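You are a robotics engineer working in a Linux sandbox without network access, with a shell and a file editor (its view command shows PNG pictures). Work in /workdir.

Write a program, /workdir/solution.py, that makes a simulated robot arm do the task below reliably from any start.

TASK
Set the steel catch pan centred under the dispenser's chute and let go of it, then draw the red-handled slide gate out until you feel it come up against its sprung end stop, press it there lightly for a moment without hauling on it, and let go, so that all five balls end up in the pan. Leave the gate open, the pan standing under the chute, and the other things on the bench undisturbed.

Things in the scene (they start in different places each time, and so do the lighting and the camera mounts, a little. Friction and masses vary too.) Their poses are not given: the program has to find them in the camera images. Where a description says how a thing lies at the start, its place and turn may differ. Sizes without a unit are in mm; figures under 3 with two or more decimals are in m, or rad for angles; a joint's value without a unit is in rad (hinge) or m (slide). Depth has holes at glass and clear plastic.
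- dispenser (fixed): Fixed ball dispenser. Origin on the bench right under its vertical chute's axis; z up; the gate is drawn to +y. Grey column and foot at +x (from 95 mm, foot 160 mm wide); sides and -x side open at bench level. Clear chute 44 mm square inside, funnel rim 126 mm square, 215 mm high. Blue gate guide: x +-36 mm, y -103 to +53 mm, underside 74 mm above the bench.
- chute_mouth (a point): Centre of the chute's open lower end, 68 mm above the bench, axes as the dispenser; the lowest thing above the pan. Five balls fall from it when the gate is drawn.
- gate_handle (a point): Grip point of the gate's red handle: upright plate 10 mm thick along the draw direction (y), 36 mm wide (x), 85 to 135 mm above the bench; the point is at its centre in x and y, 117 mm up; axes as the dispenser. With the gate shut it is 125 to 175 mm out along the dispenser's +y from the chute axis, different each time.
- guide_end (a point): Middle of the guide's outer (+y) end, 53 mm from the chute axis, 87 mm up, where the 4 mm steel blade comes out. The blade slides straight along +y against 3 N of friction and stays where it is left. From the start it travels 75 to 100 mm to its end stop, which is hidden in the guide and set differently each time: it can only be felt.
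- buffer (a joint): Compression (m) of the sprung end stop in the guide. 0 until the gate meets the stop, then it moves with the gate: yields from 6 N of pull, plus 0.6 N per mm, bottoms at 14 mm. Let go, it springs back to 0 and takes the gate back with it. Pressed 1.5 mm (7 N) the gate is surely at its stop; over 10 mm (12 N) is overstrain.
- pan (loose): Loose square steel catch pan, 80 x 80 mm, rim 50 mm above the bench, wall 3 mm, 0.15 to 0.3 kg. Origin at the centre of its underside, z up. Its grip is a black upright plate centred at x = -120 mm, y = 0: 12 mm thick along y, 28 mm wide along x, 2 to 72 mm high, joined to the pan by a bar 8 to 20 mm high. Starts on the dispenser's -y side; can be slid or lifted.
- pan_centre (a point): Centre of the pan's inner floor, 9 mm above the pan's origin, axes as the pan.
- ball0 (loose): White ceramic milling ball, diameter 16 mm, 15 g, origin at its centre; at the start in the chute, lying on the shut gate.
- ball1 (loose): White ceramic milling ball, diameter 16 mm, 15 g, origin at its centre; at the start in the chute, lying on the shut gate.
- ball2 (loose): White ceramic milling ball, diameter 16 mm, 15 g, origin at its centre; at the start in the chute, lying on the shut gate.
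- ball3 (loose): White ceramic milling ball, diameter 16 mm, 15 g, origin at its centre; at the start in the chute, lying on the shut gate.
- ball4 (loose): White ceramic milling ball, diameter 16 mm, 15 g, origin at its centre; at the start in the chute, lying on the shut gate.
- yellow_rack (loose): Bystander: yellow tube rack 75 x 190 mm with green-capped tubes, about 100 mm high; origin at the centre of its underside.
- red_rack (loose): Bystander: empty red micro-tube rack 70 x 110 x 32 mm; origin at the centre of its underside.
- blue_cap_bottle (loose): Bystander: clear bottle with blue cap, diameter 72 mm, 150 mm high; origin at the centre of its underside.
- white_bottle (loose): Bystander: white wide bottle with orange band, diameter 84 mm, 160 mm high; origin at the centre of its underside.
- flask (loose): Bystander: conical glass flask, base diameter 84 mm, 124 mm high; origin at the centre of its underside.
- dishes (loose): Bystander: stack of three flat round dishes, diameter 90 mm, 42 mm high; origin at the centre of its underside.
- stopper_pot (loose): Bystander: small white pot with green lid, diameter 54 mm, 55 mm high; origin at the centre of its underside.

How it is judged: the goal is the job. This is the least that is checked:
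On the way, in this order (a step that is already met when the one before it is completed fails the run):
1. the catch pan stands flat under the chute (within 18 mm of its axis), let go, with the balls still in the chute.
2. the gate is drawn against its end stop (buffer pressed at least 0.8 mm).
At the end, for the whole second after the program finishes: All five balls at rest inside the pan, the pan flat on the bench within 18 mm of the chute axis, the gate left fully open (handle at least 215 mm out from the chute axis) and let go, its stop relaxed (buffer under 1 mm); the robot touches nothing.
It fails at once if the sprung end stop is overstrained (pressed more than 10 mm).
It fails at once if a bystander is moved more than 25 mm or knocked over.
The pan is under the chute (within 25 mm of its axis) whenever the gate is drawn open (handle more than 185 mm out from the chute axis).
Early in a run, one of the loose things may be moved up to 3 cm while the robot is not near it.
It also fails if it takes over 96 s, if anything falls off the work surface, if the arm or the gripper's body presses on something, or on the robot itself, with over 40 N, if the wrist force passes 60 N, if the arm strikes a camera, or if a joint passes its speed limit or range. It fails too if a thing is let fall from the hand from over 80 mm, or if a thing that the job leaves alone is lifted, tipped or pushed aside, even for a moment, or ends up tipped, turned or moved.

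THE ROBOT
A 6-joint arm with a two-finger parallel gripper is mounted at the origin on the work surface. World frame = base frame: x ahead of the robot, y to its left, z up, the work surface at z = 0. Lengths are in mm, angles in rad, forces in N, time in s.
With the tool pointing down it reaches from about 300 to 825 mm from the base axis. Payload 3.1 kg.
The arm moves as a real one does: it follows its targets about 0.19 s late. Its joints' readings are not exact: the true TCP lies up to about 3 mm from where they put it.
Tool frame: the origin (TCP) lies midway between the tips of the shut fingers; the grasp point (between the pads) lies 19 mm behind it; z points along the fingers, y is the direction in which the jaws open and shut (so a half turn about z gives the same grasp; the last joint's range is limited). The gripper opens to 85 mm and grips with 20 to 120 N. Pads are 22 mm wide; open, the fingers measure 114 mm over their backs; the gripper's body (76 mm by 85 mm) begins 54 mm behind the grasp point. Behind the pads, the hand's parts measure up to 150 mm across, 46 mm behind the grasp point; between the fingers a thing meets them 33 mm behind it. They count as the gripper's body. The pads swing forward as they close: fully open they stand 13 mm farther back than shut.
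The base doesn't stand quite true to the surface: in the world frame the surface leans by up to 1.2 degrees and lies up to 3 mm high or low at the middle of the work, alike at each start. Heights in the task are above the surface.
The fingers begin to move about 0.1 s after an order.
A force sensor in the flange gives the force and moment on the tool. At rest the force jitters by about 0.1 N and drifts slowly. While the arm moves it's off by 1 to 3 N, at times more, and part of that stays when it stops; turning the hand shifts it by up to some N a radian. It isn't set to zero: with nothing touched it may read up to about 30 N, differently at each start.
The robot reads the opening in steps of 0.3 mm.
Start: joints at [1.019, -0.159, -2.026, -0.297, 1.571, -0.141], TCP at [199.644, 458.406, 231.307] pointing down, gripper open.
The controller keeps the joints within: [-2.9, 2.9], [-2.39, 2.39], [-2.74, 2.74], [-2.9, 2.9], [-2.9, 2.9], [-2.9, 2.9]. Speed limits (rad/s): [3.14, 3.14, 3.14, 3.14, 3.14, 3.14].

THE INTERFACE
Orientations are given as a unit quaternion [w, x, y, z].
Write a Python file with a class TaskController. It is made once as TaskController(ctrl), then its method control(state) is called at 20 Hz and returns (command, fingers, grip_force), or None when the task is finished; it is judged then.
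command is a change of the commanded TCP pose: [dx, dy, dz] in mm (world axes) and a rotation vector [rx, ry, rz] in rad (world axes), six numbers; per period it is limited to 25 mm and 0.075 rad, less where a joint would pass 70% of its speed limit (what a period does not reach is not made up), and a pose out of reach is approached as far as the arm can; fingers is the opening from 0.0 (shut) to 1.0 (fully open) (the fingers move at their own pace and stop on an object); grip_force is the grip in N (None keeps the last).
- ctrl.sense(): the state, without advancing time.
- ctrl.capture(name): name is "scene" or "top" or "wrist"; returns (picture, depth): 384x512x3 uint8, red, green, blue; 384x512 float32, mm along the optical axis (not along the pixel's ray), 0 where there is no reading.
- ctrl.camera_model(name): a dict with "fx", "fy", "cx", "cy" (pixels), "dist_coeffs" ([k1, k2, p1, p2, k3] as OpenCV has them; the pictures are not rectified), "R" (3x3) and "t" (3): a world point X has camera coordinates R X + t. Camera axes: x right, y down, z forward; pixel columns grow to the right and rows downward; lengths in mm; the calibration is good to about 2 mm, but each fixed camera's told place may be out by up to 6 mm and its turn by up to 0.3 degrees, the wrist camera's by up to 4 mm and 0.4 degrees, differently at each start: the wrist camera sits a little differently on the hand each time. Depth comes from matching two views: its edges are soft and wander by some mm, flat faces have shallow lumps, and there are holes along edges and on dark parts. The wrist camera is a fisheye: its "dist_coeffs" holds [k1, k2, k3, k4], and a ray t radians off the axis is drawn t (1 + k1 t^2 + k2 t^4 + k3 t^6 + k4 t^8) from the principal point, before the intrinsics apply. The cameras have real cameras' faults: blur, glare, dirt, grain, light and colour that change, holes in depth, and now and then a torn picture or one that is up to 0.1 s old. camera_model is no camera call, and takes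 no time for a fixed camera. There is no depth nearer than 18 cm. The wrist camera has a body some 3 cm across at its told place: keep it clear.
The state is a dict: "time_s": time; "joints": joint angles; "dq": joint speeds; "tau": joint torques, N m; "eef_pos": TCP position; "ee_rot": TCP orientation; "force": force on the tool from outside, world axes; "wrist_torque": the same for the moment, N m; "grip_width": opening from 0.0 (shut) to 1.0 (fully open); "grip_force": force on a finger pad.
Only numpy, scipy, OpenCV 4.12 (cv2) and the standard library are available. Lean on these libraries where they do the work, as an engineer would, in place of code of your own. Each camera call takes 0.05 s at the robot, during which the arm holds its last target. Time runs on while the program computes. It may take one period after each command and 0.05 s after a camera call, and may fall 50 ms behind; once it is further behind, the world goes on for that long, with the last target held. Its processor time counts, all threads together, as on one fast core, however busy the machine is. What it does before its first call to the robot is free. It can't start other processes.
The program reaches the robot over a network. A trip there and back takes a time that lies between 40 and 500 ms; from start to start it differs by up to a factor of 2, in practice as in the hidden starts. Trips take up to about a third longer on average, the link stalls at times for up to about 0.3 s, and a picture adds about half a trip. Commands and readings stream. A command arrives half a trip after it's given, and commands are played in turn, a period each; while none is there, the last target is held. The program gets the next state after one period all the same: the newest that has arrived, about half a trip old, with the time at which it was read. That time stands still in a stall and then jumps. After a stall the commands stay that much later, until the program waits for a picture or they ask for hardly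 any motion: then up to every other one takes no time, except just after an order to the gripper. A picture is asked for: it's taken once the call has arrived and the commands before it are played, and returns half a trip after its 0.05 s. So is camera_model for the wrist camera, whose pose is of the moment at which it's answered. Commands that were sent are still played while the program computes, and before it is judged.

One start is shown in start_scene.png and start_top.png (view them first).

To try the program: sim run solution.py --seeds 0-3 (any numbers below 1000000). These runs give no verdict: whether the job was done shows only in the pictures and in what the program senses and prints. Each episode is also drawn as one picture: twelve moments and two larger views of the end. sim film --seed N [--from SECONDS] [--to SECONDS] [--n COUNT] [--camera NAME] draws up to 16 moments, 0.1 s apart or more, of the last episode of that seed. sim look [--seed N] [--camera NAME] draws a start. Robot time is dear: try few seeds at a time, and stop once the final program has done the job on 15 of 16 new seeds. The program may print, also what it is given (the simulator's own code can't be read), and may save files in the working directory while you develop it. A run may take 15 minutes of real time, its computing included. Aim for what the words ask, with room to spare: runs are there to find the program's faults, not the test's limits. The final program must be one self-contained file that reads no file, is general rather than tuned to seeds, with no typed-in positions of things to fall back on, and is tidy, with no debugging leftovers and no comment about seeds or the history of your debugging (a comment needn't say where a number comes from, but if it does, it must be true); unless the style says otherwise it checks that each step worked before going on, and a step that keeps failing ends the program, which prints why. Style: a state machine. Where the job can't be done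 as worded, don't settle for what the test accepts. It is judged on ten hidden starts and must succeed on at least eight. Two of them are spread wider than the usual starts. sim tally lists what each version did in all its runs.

View /workdir/start_scene.png

View /workdir/start_top.png

```bash
cd /workdir; ls -la; sim --help; sim run --help; sim look --help; sim film --help; nproc; python3 -c "import matplotlib; print(1)"
```

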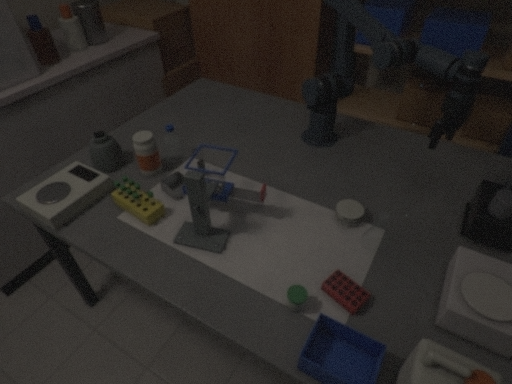

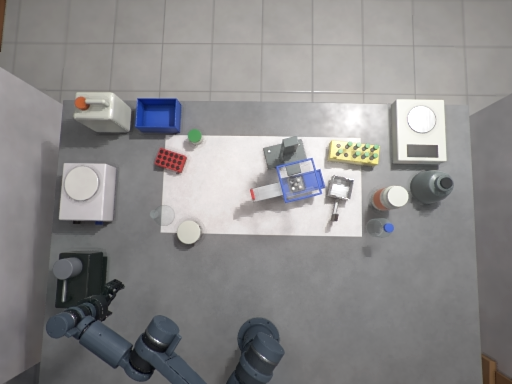

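```text
total 488
drwxr-xr-x  3 agent agent   4096 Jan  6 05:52 .
drwxr-xr-x 23 root  root    4096 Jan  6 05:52 ..
drwxr-xr-x  2 agent agent   4096 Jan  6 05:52 pics
-rw-r--r--  1 agent agent 290700 Jan  1  1970 start_scene.png
-rw-r--r--  1 agent agent 193072 Jan  1  1970 start_top.png
usage: sim [-h] {run,look,film,tally} ...

positional arguments:
  {run,look,film,tally}

options:
  -h, --help            show this help message and exit
usage: sim run [-h] [--seeds SEEDS] [--film] program

positional arguments:
  program

options:
  -h, --help     show this help message and exit
  --seeds SEEDS
  --film
usage: sim look [-h] [--seed SEED] [--camera CAMERA]

options:
  -h, --help       show this help message and exit
  --seed SEED
  --camera CAMERA
usage: sim film [-h] [--seed SEED] [--from START] [--to STOP] [--n N]
                [--camera CAMERA]

options:
  -h, --help       show this help message and exit
  --seed SEED
  --from START
  --to STOP
  --n N
  --camera CAMERA
4
Traceback (most recent call last):
  File "<string>", line 1, in <module>
    import matplotlib; print(1)
    ^^^^^^^^^^^^^^^^^
ModuleNotFoundError: No module named 'matplotlib'
```

```bash
cd /workdir; mkdir -p data; cat > probe.py <<'E'
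import numpy as np, pickle, time, os
class TaskController:
    def __init__(s, ctrl):
        s.c=ctrl
    def control(s, st):
        d={'st':st}
        for n in ('top','scene','wrist'):
            t0=s.c.sense()['time_s']
            d[n]=(*s.c.capture(n), s.c.camera_model(n))
            print(n, t0, s.c.sense()['time_s'])
        k=len(os.listdir('/workdir/data'))
        pickle.dump(d,open(f'/workdir/data/p{k}.pkl','wb'))
        if k==0: print(st, [d[n][2] for n in ('top','scene','wrist')])
        return None
E
sim run probe.py --seeds 0-5; ls data pics
```

```text
seed 0: ran (2.13 s)
  peaks (forces smoothed over 0.04 s; joint_speed as a share of its limit): {'wrist_N': 0.04, 'joint_speed': 0.0}
  printed:
    top 0.0 0.175
    scene 0.175 0.4
    wrist 0.4 0.775
seed 1: ran (2.07 s)
  peaks (forces smoothed over 0.04 s; joint_speed as a share of its limit): {'wrist_N': 0.04, 'joint_speed': 0.0}
  printed:
    top 0.0 0.1667
    scene 0.1667 0.375
    wrist 0.375 0.725
seed 2: ran (2.49 s)
  peaks (forces smoothed over 0.04 s; joint_speed as a share of its limit): {'wrist_N': 0.04, 'joint_speed': 0.0}
  printed:
    top 0.0 0.275
    scene 0.275 0.6
    wrist 0.6 1.0917
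seed 3: ran (2.19 s)
  peaks (forces smoothed over 0.04 s; joint_speed as a share of its limit): {'wrist_N': 0.04, 'joint_speed': 0.0}
  printed:
    top 0.0 0.1833
    scene 0.1833 0.425
    wrist 0.425 0.8333
    {'time_s': 0.0, 'joints': array([ 1.01642458, -0.15849087, -2.03290583, -0.28943159,  1.57281606,
           -0.14100024]), 'dq': array([ 0.00078665, -0.00025058, -0.00024315,  0.00093849,  0.00012062,
           -0.00049816]), 'tau': array([ 1.09132123e-01, -2.37837855e+01,  1.81901852e+01, -4.41849461e+00,
            9.53615760e-03, -8.60480065e-04]), 'eef_pos': array([198.31945024, 454.73558803, 226.07127433]), 'ee_rot': array([ 0.00209206,  0.83715001,  0.54692643, -0.00685275]), 'force': array([3.4152353, 0.1294378, 0.5985828]), 'wrist_torque': array([ 0.00173966, -0.04644339, -0.01855349]), 'grip_force': 0.0, 'grip_width': 1.0014754098360654} [{'fx': 312.56, 'fy': 312.12, 'cx': 259.212, 'cy': 193.892, 'dist_coeffs': array([-0.05513,  0.06234, -0.00062,  0.00087, -0.02063]), 'R': array([[ 0.02344619, -0.99967712, -0.0097949 ],
           [-0.99672615, -0.02261641, -0.07762402],
           [ 0.07737743,  0.01158282, -0.99693459]]), 't': array([  -9.86212843,  539.19127444, 1220.68724311])}, {'fx': 343.84000000000003, 'fy': 343.68000000000006, 'cx': 256.3, 'cy': 191.82, 'dist_coeffs': array([-0.028 ,  0.0185,  0.    ,  0.    ,  0.    ]), 'R': array([[-0.55464638,  0.83203489, -0.00923755],
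           [ 0.58500538,  0.38203015, -0.71541713],
           [-0.59172299, -0.40220754, -0.69863653]]), 't': array([ 326.51253144, -257.04082617, 1508.53627539])}, {'fx': 335.44000000000005, 'fy': 335.20000000000005, 'cx': 255.5, 'cy': 191.5, 'dist_coeffs': array([-0.012,  0.   ,  0.   ,  0.   ]), 'R': array([[ 0.91530373, -0.40273804, -0.00460012],
           [-0.37694364, -0.86059259,  0.34248195],
           [-0.14188934, -0.31174102, -0.93951315]]), 't': array([ 18.37284994, 422.76996478, 543.69772614])}]
seed 4: ran (2.35 s)
  peaks (forces smoothed over 0.04 s; joint_speed as a share of its limit): {'wrist_N': 0.04, 'joint_speed': 0.0}
  printed:
    top 0.0 0.2333
    scene 0.2333 0.4917
    wrist 0.4917 0.975
seed 5: ran (2.65 s)
  peaks (forces smoothed over 0.04 s; joint_speed as a share of its limit): {'wrist_N': 0.04, 'joint_speed': 0.0}
  printed:
    top 0.0 0.4333
    scene 0.4333 0.75
    wrist 0.75 1.2417
6 run
data:
p0.pkl
p1.pkl
p2.pkl
p3.pkl
p4.pkl
p5.pkl

pics:
```

```bash
cd /workdir; cat > v.py <<'E'
import pickle,cv2,numpy as np
rows=[];rows2=[]
for k in range(6):
    d=pickle.load(open(f'data/p{k}.pkl','rb'))
    im,dp,cm=d['top']
    print(-cm['R'].T@cm['t'], -d['scene'][2]['R'].T@d['scene'][2]['t'])
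    c=im[110:270,140:420,::-1]; z=dp[110:270,140:420]
    zc=cv2.applyColorMap(np.clip((1290-z)/260*255,0,255).astype(np.uint8),cv2.COLORMAP_TURBO); zc[z==0]=0
    rows.append(cv2.resize(np.hstack([c,zc]),None,fx=3,fy=3,interpolation=cv2.INTER_CUBIC))
    rows2.append(d['scene'][0][...,::-1])
cv2.imwrite('pics/a.png',np.vstack(rows[:3]));cv2.imwrite('pics/b.png',np.vstack(rows[3:]))
cv2.imwrite('pics/c.png',np.vstack([np.hstack(rows2[:3]),np.hstack(rows2[3:]),np.hstack([pickle.load(open(f'data/p{k}.pkl','rb'))['wrist'][0][...,::-1] for k in range(3)])]))
from scipy.spatial.transform import Rotation as Ro
st=d['st'];cm=d['wrist'][2];Rt=Ro.from_quat(np.roll(st['ee_rot'],-1)).as_matrix()
print(Rt, Rt.T@(-cm['R'].T@cm['t']-st['eef_pos']), Rt.T@cm['R'].T)
E
python3 v.py
```

View /workdir/pics/a.png

View /workdir/pics/b.png

View /workdir/pics/c.png

```text
[ 443.20362585  -11.80336817 1258.70292922] [1224.10485286  433.27219342  873.04331467]
[ 430.18069364    4.99627852 1257.72381492] [1224.89007746  448.71478767  871.7968243 ]
[ 418.78982278  -11.95111302 1252.30742972] [1208.54918475  421.17985465  847.49432442]
[ 436.44672748  -22.49266034 1231.35874606] [1205.48006274  442.53697264  885.8794023 ]
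[ 419.82159153  -25.05900937 1255.68444875] [1221.67870367  458.35559227  872.70325181]
[ 4.28806998e+02 -9.48878909e-02  1.24345837e+03] [1211.91310075  430.35295696  871.78093601]
[[ 0.40164585  0.91574906 -0.00917932]
 [ 0.91569176 -0.40173092 -0.01099375]
 [-0.01375514 -0.00398983 -0.99989743]] [  85.39363139  -15.54452325 -141.15417998] [[-1.08910338e-03 -9.44145878e-01 -3.29525985e-01]
 [ 9.99999211e-01 -8.21922109e-04 -9.50116721e-04]
 [ 6.26204093e-04 -3.29526760e-01  9.44146028e-01]]
```

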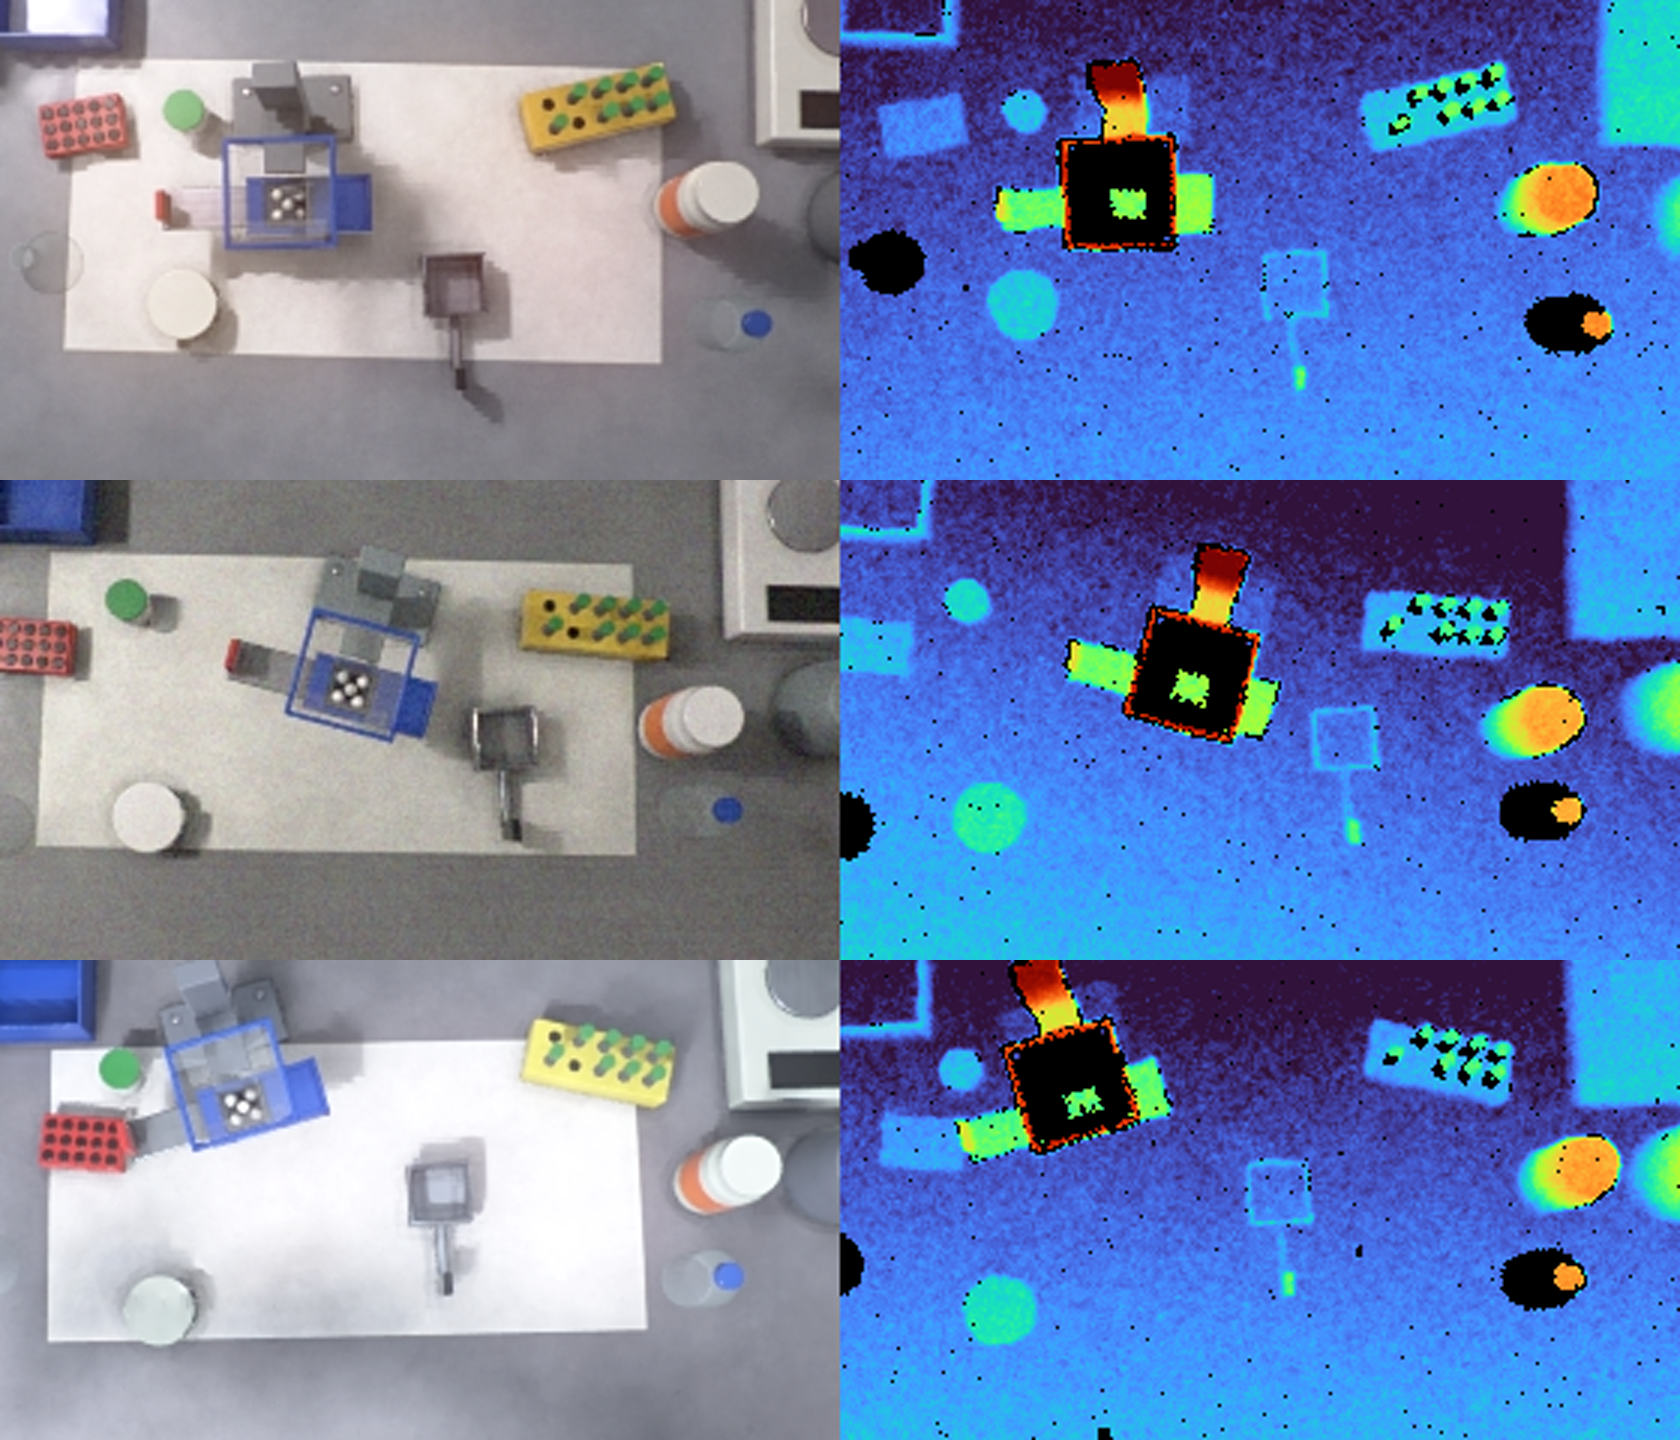

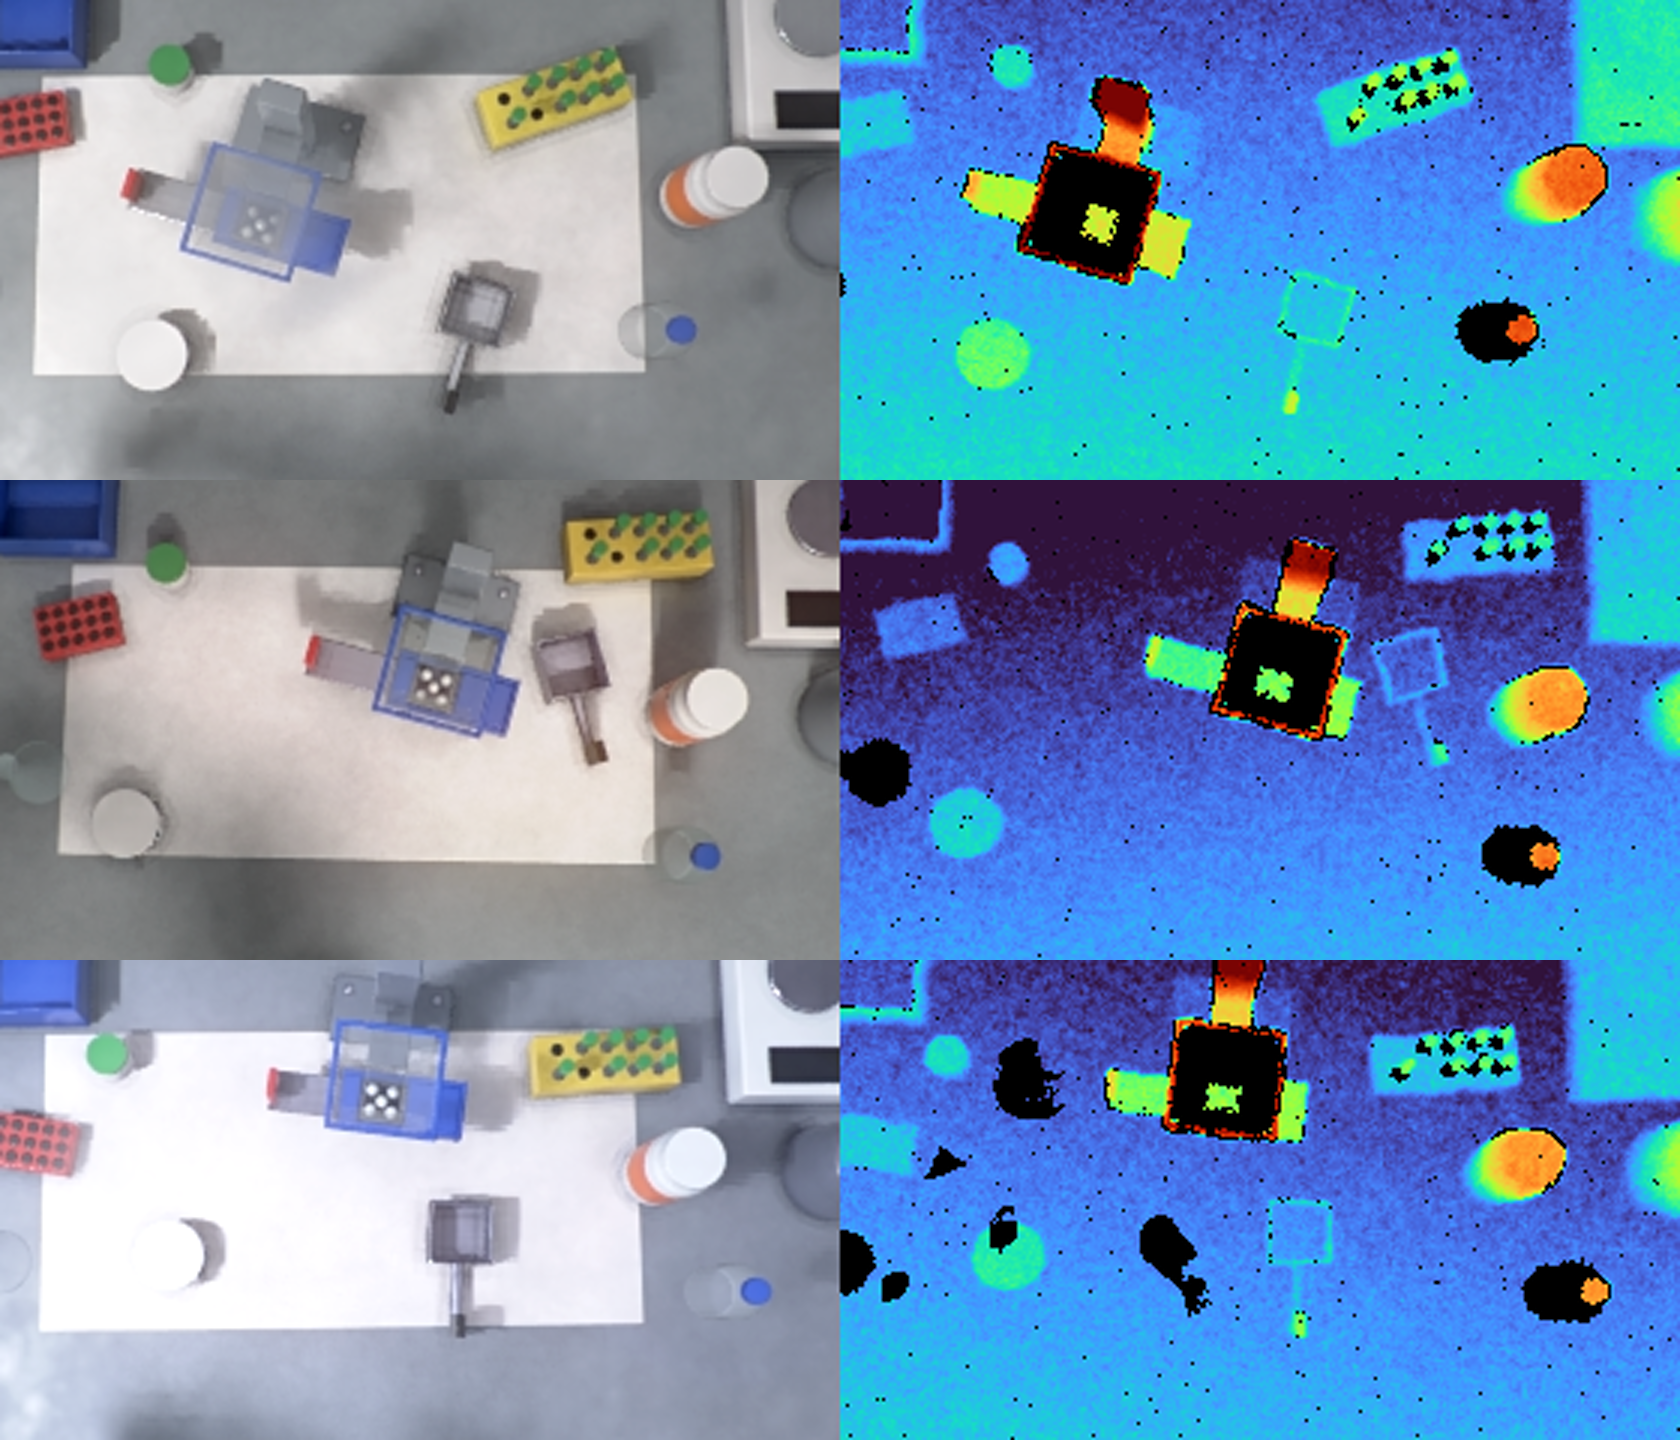

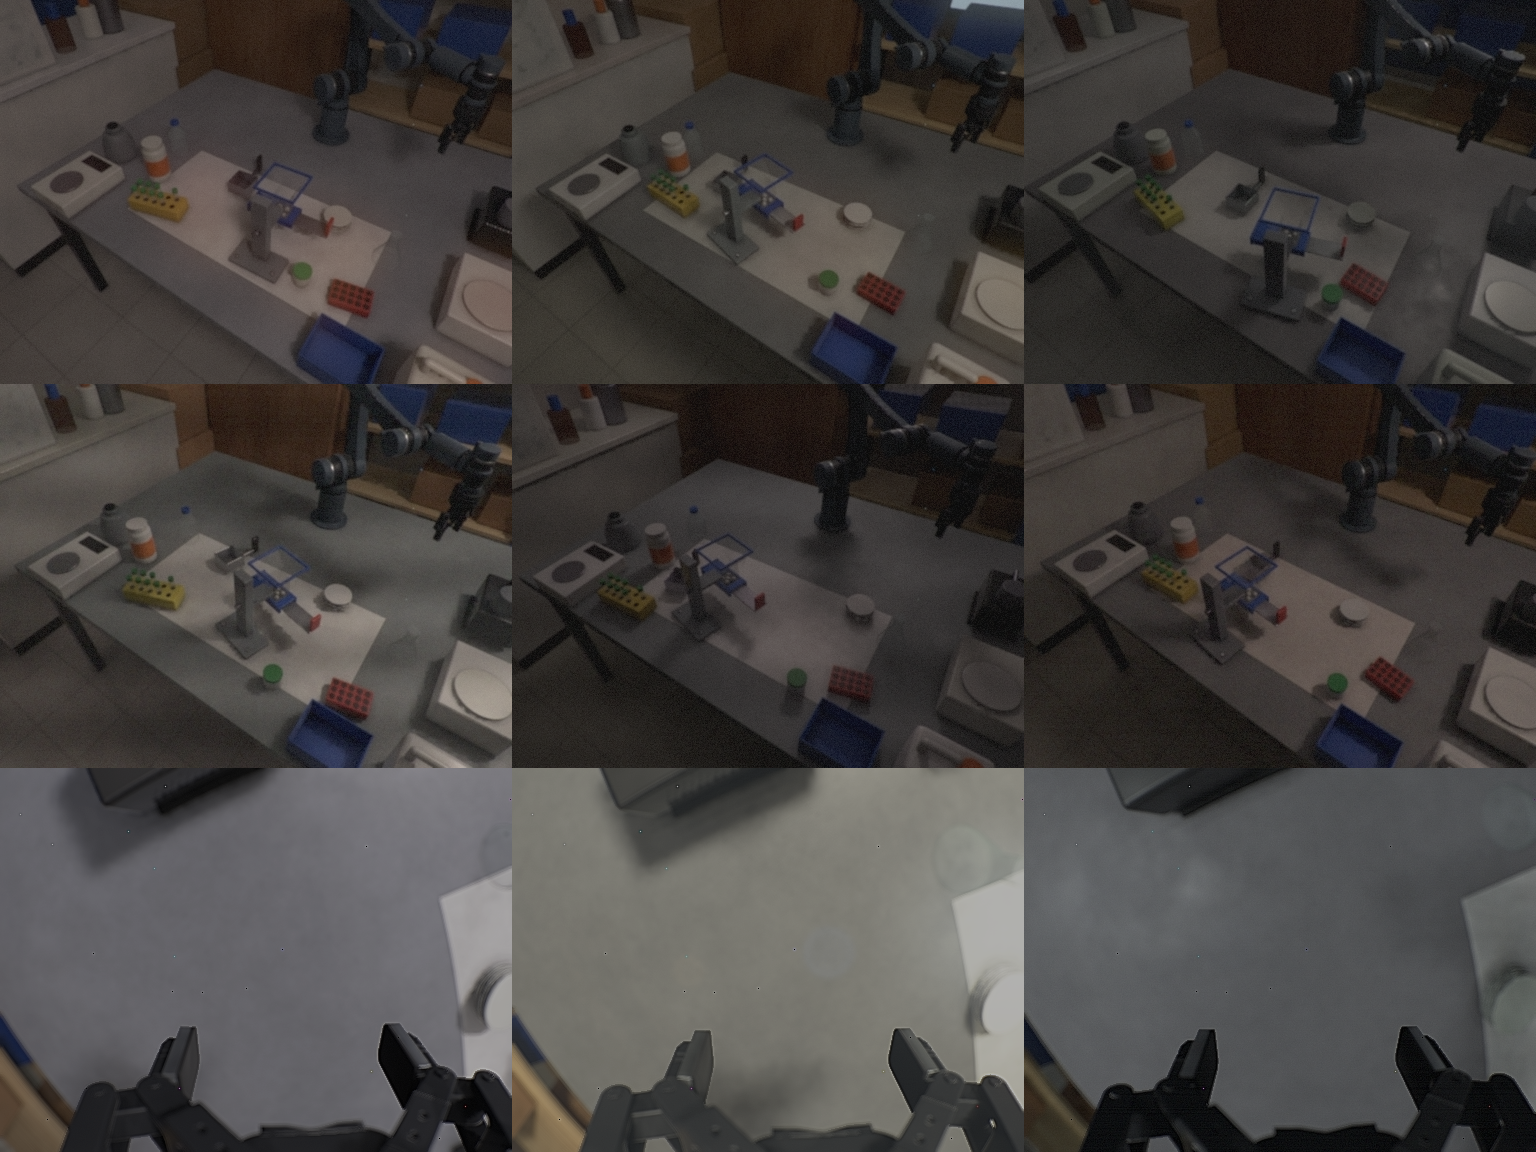

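```bash
cd /workdir; cat > vis.py <<'E'
import numpy as np, cv2
from scipy.spatial.transform import Rotation
from scipy.optimize import least_squares

def cloud(picture, depth, model, fisheye):
    h,w=depth.shape
    uv=np.stack(np.meshgrid(np.arange(w),np.arange(h)),-1).reshape(-1,1,2).astype(np.float32)
    K=np.array([[model['fx'],0,model['cx']],[0,model['fy'],model['cy']],[0,0,1.]])
    und=cv2.fisheye.undistortPoints if fisheye else cv2.undistortPoints
    xy=und(uv,K,np.asarray(model['dist_coeffs'],float)).reshape(-1,2)
    rays=np.c_[xy,np.ones(len(xy))]@model['R']
    eye=-model['R'].T@model['t']
    return eye,rays,eye+rays*depth.reshape(-1,1),depth.ravel()>0

def plane(P):
    P=P[(abs(P[:,2])<25)&(P[:,0]>200)&(P[:,0]<800)&(abs(P[:,1])<500)][::7]
    A=np.c_[P[:,:2],np.ones(len(P))]
    return least_squares(lambda c:A@c-P[:,2],np.zeros(3),jac=lambda c:A,loss='cauchy',f_scale=2).x

CELL=4.
def search(xy, boxes, lo, hi, yaws):
    n=np.ceil((np.array(hi)-lo)/CELL).astype(int)
    grid=np.histogram2d(xy[:,0],xy[:,1],n,[[lo[0],lo[0]+n[0]*CELL],[lo[1],lo[1]+n[1]*CELL]])[0]
    grid=np.minimum(grid,1).astype(np.float32)
    r=int(max(np.hypot(max(abs(b[0]),abs(b[1])),max(abs(b[2]),abs(b[3]))) for b in boxes)/CELL)+1
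    g=np.stack(np.meshgrid(*[np.arange(-r,r+1)*CELL]*2,indexing='ij'),-1)
    best=(-1e9,)
    for a in yaws:
        c,s=np.cos(a),np.sin(a); q=g@np.array([[c,-s],[s,c]])
        k=np.zeros(g.shape[:2],np.float32)
        for x0,x1,y0,y1,w in boxes: k[(q[...,0]>=x0)&(q[...,0]<=x1)&(q[...,1]>=y0)&(q[...,1]<=y1)]=w
        sc=cv2.filter2D(grid,-1,k,borderType=cv2.BORDER_CONSTANT)/k[k>0].sum()
        i=np.unravel_index(sc.argmax(),sc.shape)
        if sc[i]>best[0]: best=(sc[i],np.r_[lo+(np.array(i)+.5)*CELL,a])
    return best
RIM=[(-85,85,-85,85,-.3),(-67,67,-67,67,1),(-56,56,-56,56,-.5)]
PAN=[(-150,-40,-24,24,-.5),(-58,58,-58,58,-.5),(-44,44,-44,44,1),(-33,33,-33,33,-.5),(-106,-40,-6,6,.7),(-134,-106,-8,8,2)]
def coarse(im,dp,cm):
    eye,rays,P,ok=cloud(im,dp,cm,False)
    P=P[ok]; pl=plane(P); h=P[:,2]-P[:,:2]@pl[:2]-pl[2]
    lo,hi=np.array([200,-550.]),np.array([900,450.])
    s1,d=search(P[(h>175)&(h<235),:2],RIM,lo,hi,np.radians(np.arange(-45,45,3)))
    s2,p=search(P[(h>14)&(h<80),:2],PAN,lo,hi,np.radians(np.arange(-75,76,3)))
    return pl,s1,d,s2,p
if __name__=='__main__':
    import pickle,time
    for k in range(6):
        t=time.time();r=coarse(*pickle.load(open(f'data/p{k}.pkl','rb'))['top'])
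        np.set_printoptions(precision=3,suppress=True)
        print(r[0]*[1000,1000,1],*r[1:],time.time()-t)
E
python3 vis.py
```

```text
[ 8.342 -1.199 -2.584] 0.38088235 [594.     92.      0.052] 0.46747133 [ 502. -124.    0.] 0.3023054599761963
[13.403  1.974  0.592] 0.36882353 [610.    -12.     -0.262] 0.54 [ 558.    -216.       0.052] 0.27217793464660645
[ 8.293  6.242 -3.752] 0.28975904 [686.    132.      0.314] 0.54766667 [ 582.    -112.       0.052] 0.26200294494628906
[ 9.624  2.576 -3.039] 0.40873492 [590.     96.     -0.314] 0.59817195 [ 486.    -172.      -0.314] 0.2564241886138916
[ 8.301  1.475 -4.642] 0.36058822 [614.    -96.     -0.262] 0.46062055 [ 654.    -284.       0.209] 0.29666852951049805
[ 8.822  2.398 -5.173] 0.33343023 [682.    -52.     -0.157] 0.535 [ 522.    -152.      -0.052] 0.31607580184936523
```

```bash
cd /workdir; cat > probe2.py <<'E'
import numpy as np, pickle, os, sys
E
cat vis.py | sed '/^if __name__/,$d' >> probe2.py; cat >> probe2.py <<'E'
def hand(yaw,lean): return Rotation.from_euler('ZYX',[yaw,-lean,np.pi])
def at(p,x,y,z):
    c,s=np.cos(p[2]),np.sin(p[2]); return np.array([p[0]+c*x-s*y,p[1]+s*x+c*y,z])
def rot(st): return Rotation.from_quat(np.roll(st['ee_rot'],-1))
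class TaskController:
    def __init__(s, ctrl):
        s.c=ctrl; s.g=s.run(); s.log=[]; s.views={}
    def control(s, st):
        s.st=st
        if not s.log: s.p=st['eef_pos'].copy(); s.r=rot(st)
        s.log.append((st,s.p.copy(),s.r.as_quat()))
        return next(s.g,None)
    def move(s,p,r,v=200):
        p0,r0=s.p,s.r; w=(r*r0.inv()).as_rotvec()
        n=int(max(np.linalg.norm(p-p0)/v,np.linalg.norm(w)/.7,.3)*1.57*20)
        for i in range(1,n+1):
            u=.5-.5*np.cos(np.pi*i/n); q=p0+u*(p-p0); rr=Rotation.from_rotvec(u*w)*r0
            c=np.r_[q-s.p,(rr*s.r.inv()).as_rotvec()]; s.p,s.r=q,rr
            yield c,1.,None
        for i in range(16): yield np.zeros(6),1.,None
        print(round(s.st['time_s'],2),p.round(),(s.st['eef_pos']-p).round(2),(rot(s.st)*r.inv()).as_rotvec().round(4),s.st['joints'].round(2),s.st['force'].round(1))
    def snap(s,n): s.views[n]=(*s.c.capture('wrist'),s.c.camera_model('wrist'),s.st)
    def run(s):
        top=(*s.c.capture('top'),s.c.camera_model('top'))
        pl,_,d,_,p=coarse(*top); print(d,p)
        L=np.radians(28)
        yield from s.move(s.p+[0,0,70],s.r)
        yield from s.move(at(d,-30,160,290),hand(d[2],0)); s.snap('handle')
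        yield from s.move(at(d,-60,50,290),hand(d[2],L*.5)); s.snap('disp')
        yield from s.move(at(d,-170,20,230),hand(d[2],L)); s.snap('disp2')
        yield from s.move(at(p,-120,0,200),hand(p[2],L)); s.snap('pan')
        yield from s.move(at(p,-150,0,130),hand(p[2],L)); s.snap('pan2')
        k=len(os.listdir('/workdir/data'))
        pickle.dump(dict(top=top,views=s.views,log=s.log,d=d,p=p),open(f'/workdir/data/q{int(d[0])}_{int(d[1])}.pkl','wb'))
E
sim run probe2.py --seeds 3-4; ls data
```

```text
seed 3: ran (16.72 s, 0.21 s of it while the program computed)
  peaks (forces smoothed over 0.04 s; joint_speed as a share of its limit): {'wrist_N': 1.65, 'joint_speed': 0.29}
  printed:
    [5.94000000e+02 9.20000000e+01 5.23598776e-02] [ 502. -124.    0.]
    1.69 [198. 455. 296.] [1.25 3.53 4.79] [ 0.0104 -0.0085  0.0025] [ 1.02 -0.2  -1.86 -0.09  1.57 -0.14] [ 3.1  0.1 -0.1]
    5.68 [556. 250. 290.] [1.44 3.68 5.37] [-0.0035 -0.0146  0.0027] [ 0.32  0.13 -1.56 -0.14  1.56  0.26] [ 3.8 -1.3 -0.1]
    7.77 [531. 139. 290.] [1.36 3.99 5.28] [-0.0028 -0.0137  0.0016] [ 0.15 -0.16 -2.02 -0.54  1.54  0.09] [ 3.7 -1.3  0.3]
    9.97 [423. 103. 230.] [1.38 3.59 5.35] [-0.0043 -0.0142  0.0002] [ 0.1  -0.5  -2.64 -1.07  1.54  0.04] [ 3.6 -1.3  1. ]
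    12.97 [ 382. -124.  200.] [6.21 3.15 9.77] [-0.0041 -0.0085  0.0009] [-0.64 -0.67 -2.73 -0.9   1.86 -0.58] [ 3.4 -1.1  0.4]
    14.76 [ 352. -124.  130.] [ 41.96 -16.04  39.06] [0.0095 0.0238 0.0082] [-0.68 -0.44 -2.74 -1.09  1.87 -0.63] [ 3.  -1.3  0.6]
seed 4: ran (18.68 s, 0.17 s of it while the program computed)
  peaks (forces smoothed over 0.04 s; joint_speed as a share of its limit): {'wrist_N': 2.5, 'joint_speed': 0.29}
  printed:
    [ 6.14000000e+02 -9.60000000e+01 -2.61799388e-01] [ 6.5400000e+02 -2.8400000e+02  2.0943951e-01]
    1.7 [198. 455. 296.] [1.27 3.45 4.64] [ 0.0102 -0.0083  0.0023] [ 1.02 -0.2  -1.86 -0.09  1.57 -0.14] [-8.5 -1.  -3.1]
    7.0 [626.  66. 290.] [1.3  3.77 5.3 ] [-0.0074 -0.0124  0.0028] [ 0.    0.19 -1.5  -0.13  1.56  0.26] [-7.7  3.4 -2.7]
    9.11 [569. -32. 290.] [1.38 2.6  5.28] [-0.0081 -0.0119 -0.0006] [-0.16 -0.1  -1.96 -0.55  1.54  0.1 ] [-7.9  3.5 -3.1]
    11.38 [455. -33. 230.] [1.43 3.88 5.44] [-0.0078 -0.0125  0.0009] [-0.2  -0.4  -2.59 -1.12  1.54  0.05] [-8.6  4.3 -3.8]
    14.92 [ 537. -309.  200.] [1.26 3.66 5.21] [-0.0021 -0.0143  0.0003] [-0.78  0.16 -2.07 -0.96  1.98 -0.93] [-9.1  2.4 -4. ]
    16.78 [ 507. -315.  130.] [1.12 2.88 5.62] [-0.0022 -0.0148 -0.0008] [-0.83  0.27 -2.19 -1.16  2.   -0.98] [-9.   2.3 -3.8]
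seed 3 drawn, picture: /workdir/pics/film_8_3.png
seed 4 drawn, picture: /workdir/pics/film_8_4.png
2 run
p0.pkl
p1.pkl
p2.pkl
p3.pkl
p4.pkl
p5.pkl
q594_92.pkl
q614_-96.pkl
```

```bash
cd /workdir; cat > kin.py <<'E'
import pickle,glob,numpy as np,cv2
from scipy.spatial.transform import Rotation as Ro
from scipy.optimize import least_squares
np.set_printoptions(precision=3,suppress=True,linewidth=200)
L=[l for f in glob.glob('data/q*.pkl') for l in pickle.load(open(f,'rb'))['log']]
for l in L[:12:2]: print(l[0]['time_s'],l[0]['eef_pos'],l[0]['joints'])
Q=np.array([l[0]['joints'] for l in L]);P=np.array([l[0]['eef_pos'] for l in L]);R=Ro.from_quat(np.roll([l[0]['ee_rot'] for l in L],-1,1)).as_matrix()
def fk(x,Q,Z):
    d1,a2,a3,d4,d5,d6,a1,e=x
    t2=Q[:,1];t3=t2-Q[:,2];t4=t3+Q[:,3]
    r=a1+a2*np.sin(t2)+a3*np.sin(t3)+d5*np.sin(t4)+e*np.cos(t3); z=d1+a2*np.cos(t2)+a3*np.cos(t3)+d5*np.cos(t4)-e*np.sin(t3)
    c,s=np.cos(Q[:,0]),np.sin(Q[:,0])
    return np.c_[r*c-d4*s,r*s+d4*c,z]+d6*Z
r=least_squares(lambda x:(fk(x,Q,R[:,:,2])-P).ravel(),[200,400,400,70,100,250,0,0]);print(r.x,np.abs(r.fun).max())
rows=[]
for f in sorted(glob.glob('data/q*.pkl')):
    V=pickle.load(open(f,'rb'))['views']
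    from vis import cloud
    a=[];b=[]
    for n in ('handle','disp','disp2','pan'):
        im,dp,cm,st=V[n]; _,_,X,ok=cloud(im,dp,cm,True)
        zc=cv2.applyColorMap(np.clip((X[:,2].reshape(dp.shape)+10)/230*255,0,255).astype(np.uint8),cv2.COLORMAP_TURBO); zc[dp==0]=0
        a.append(im[...,::-1]);b.append(zc)
    rows+=[np.hstack(a),np.hstack(b)]
cv2.imwrite('pics/a.png',np.vstack(rows))
E
python3 kin.py
```

View /workdir/pics/a.png

View /workdir/pics/film_8_4.png

```text
0.0 [198.319 454.736 226.071] [ 1.016 -0.158 -2.033 -0.289  1.573 -0.141]
0.4917 [198.316 454.737 226.123] [ 1.016 -0.159 -2.033 -0.289  1.573 -0.141]
0.5917 [198.315 454.737 226.124] [ 1.016 -0.159 -2.033 -0.289  1.573 -0.141]
0.6833 [198.298 454.71  226.58 ] [ 1.016 -0.159 -2.033 -0.289  1.573 -0.141]
0.7917 [198.801 455.504 235.208] [ 1.016 -0.166 -2.014 -0.266  1.573 -0.141]
0.875 [199.309 456.327 248.283] [ 1.016 -0.175 -1.986 -0.231  1.573 -0.141]
[234.23 338.05 356.35  70.29 207.65 232.51   0.    -0.  ] 3.410605131648481e-13
```

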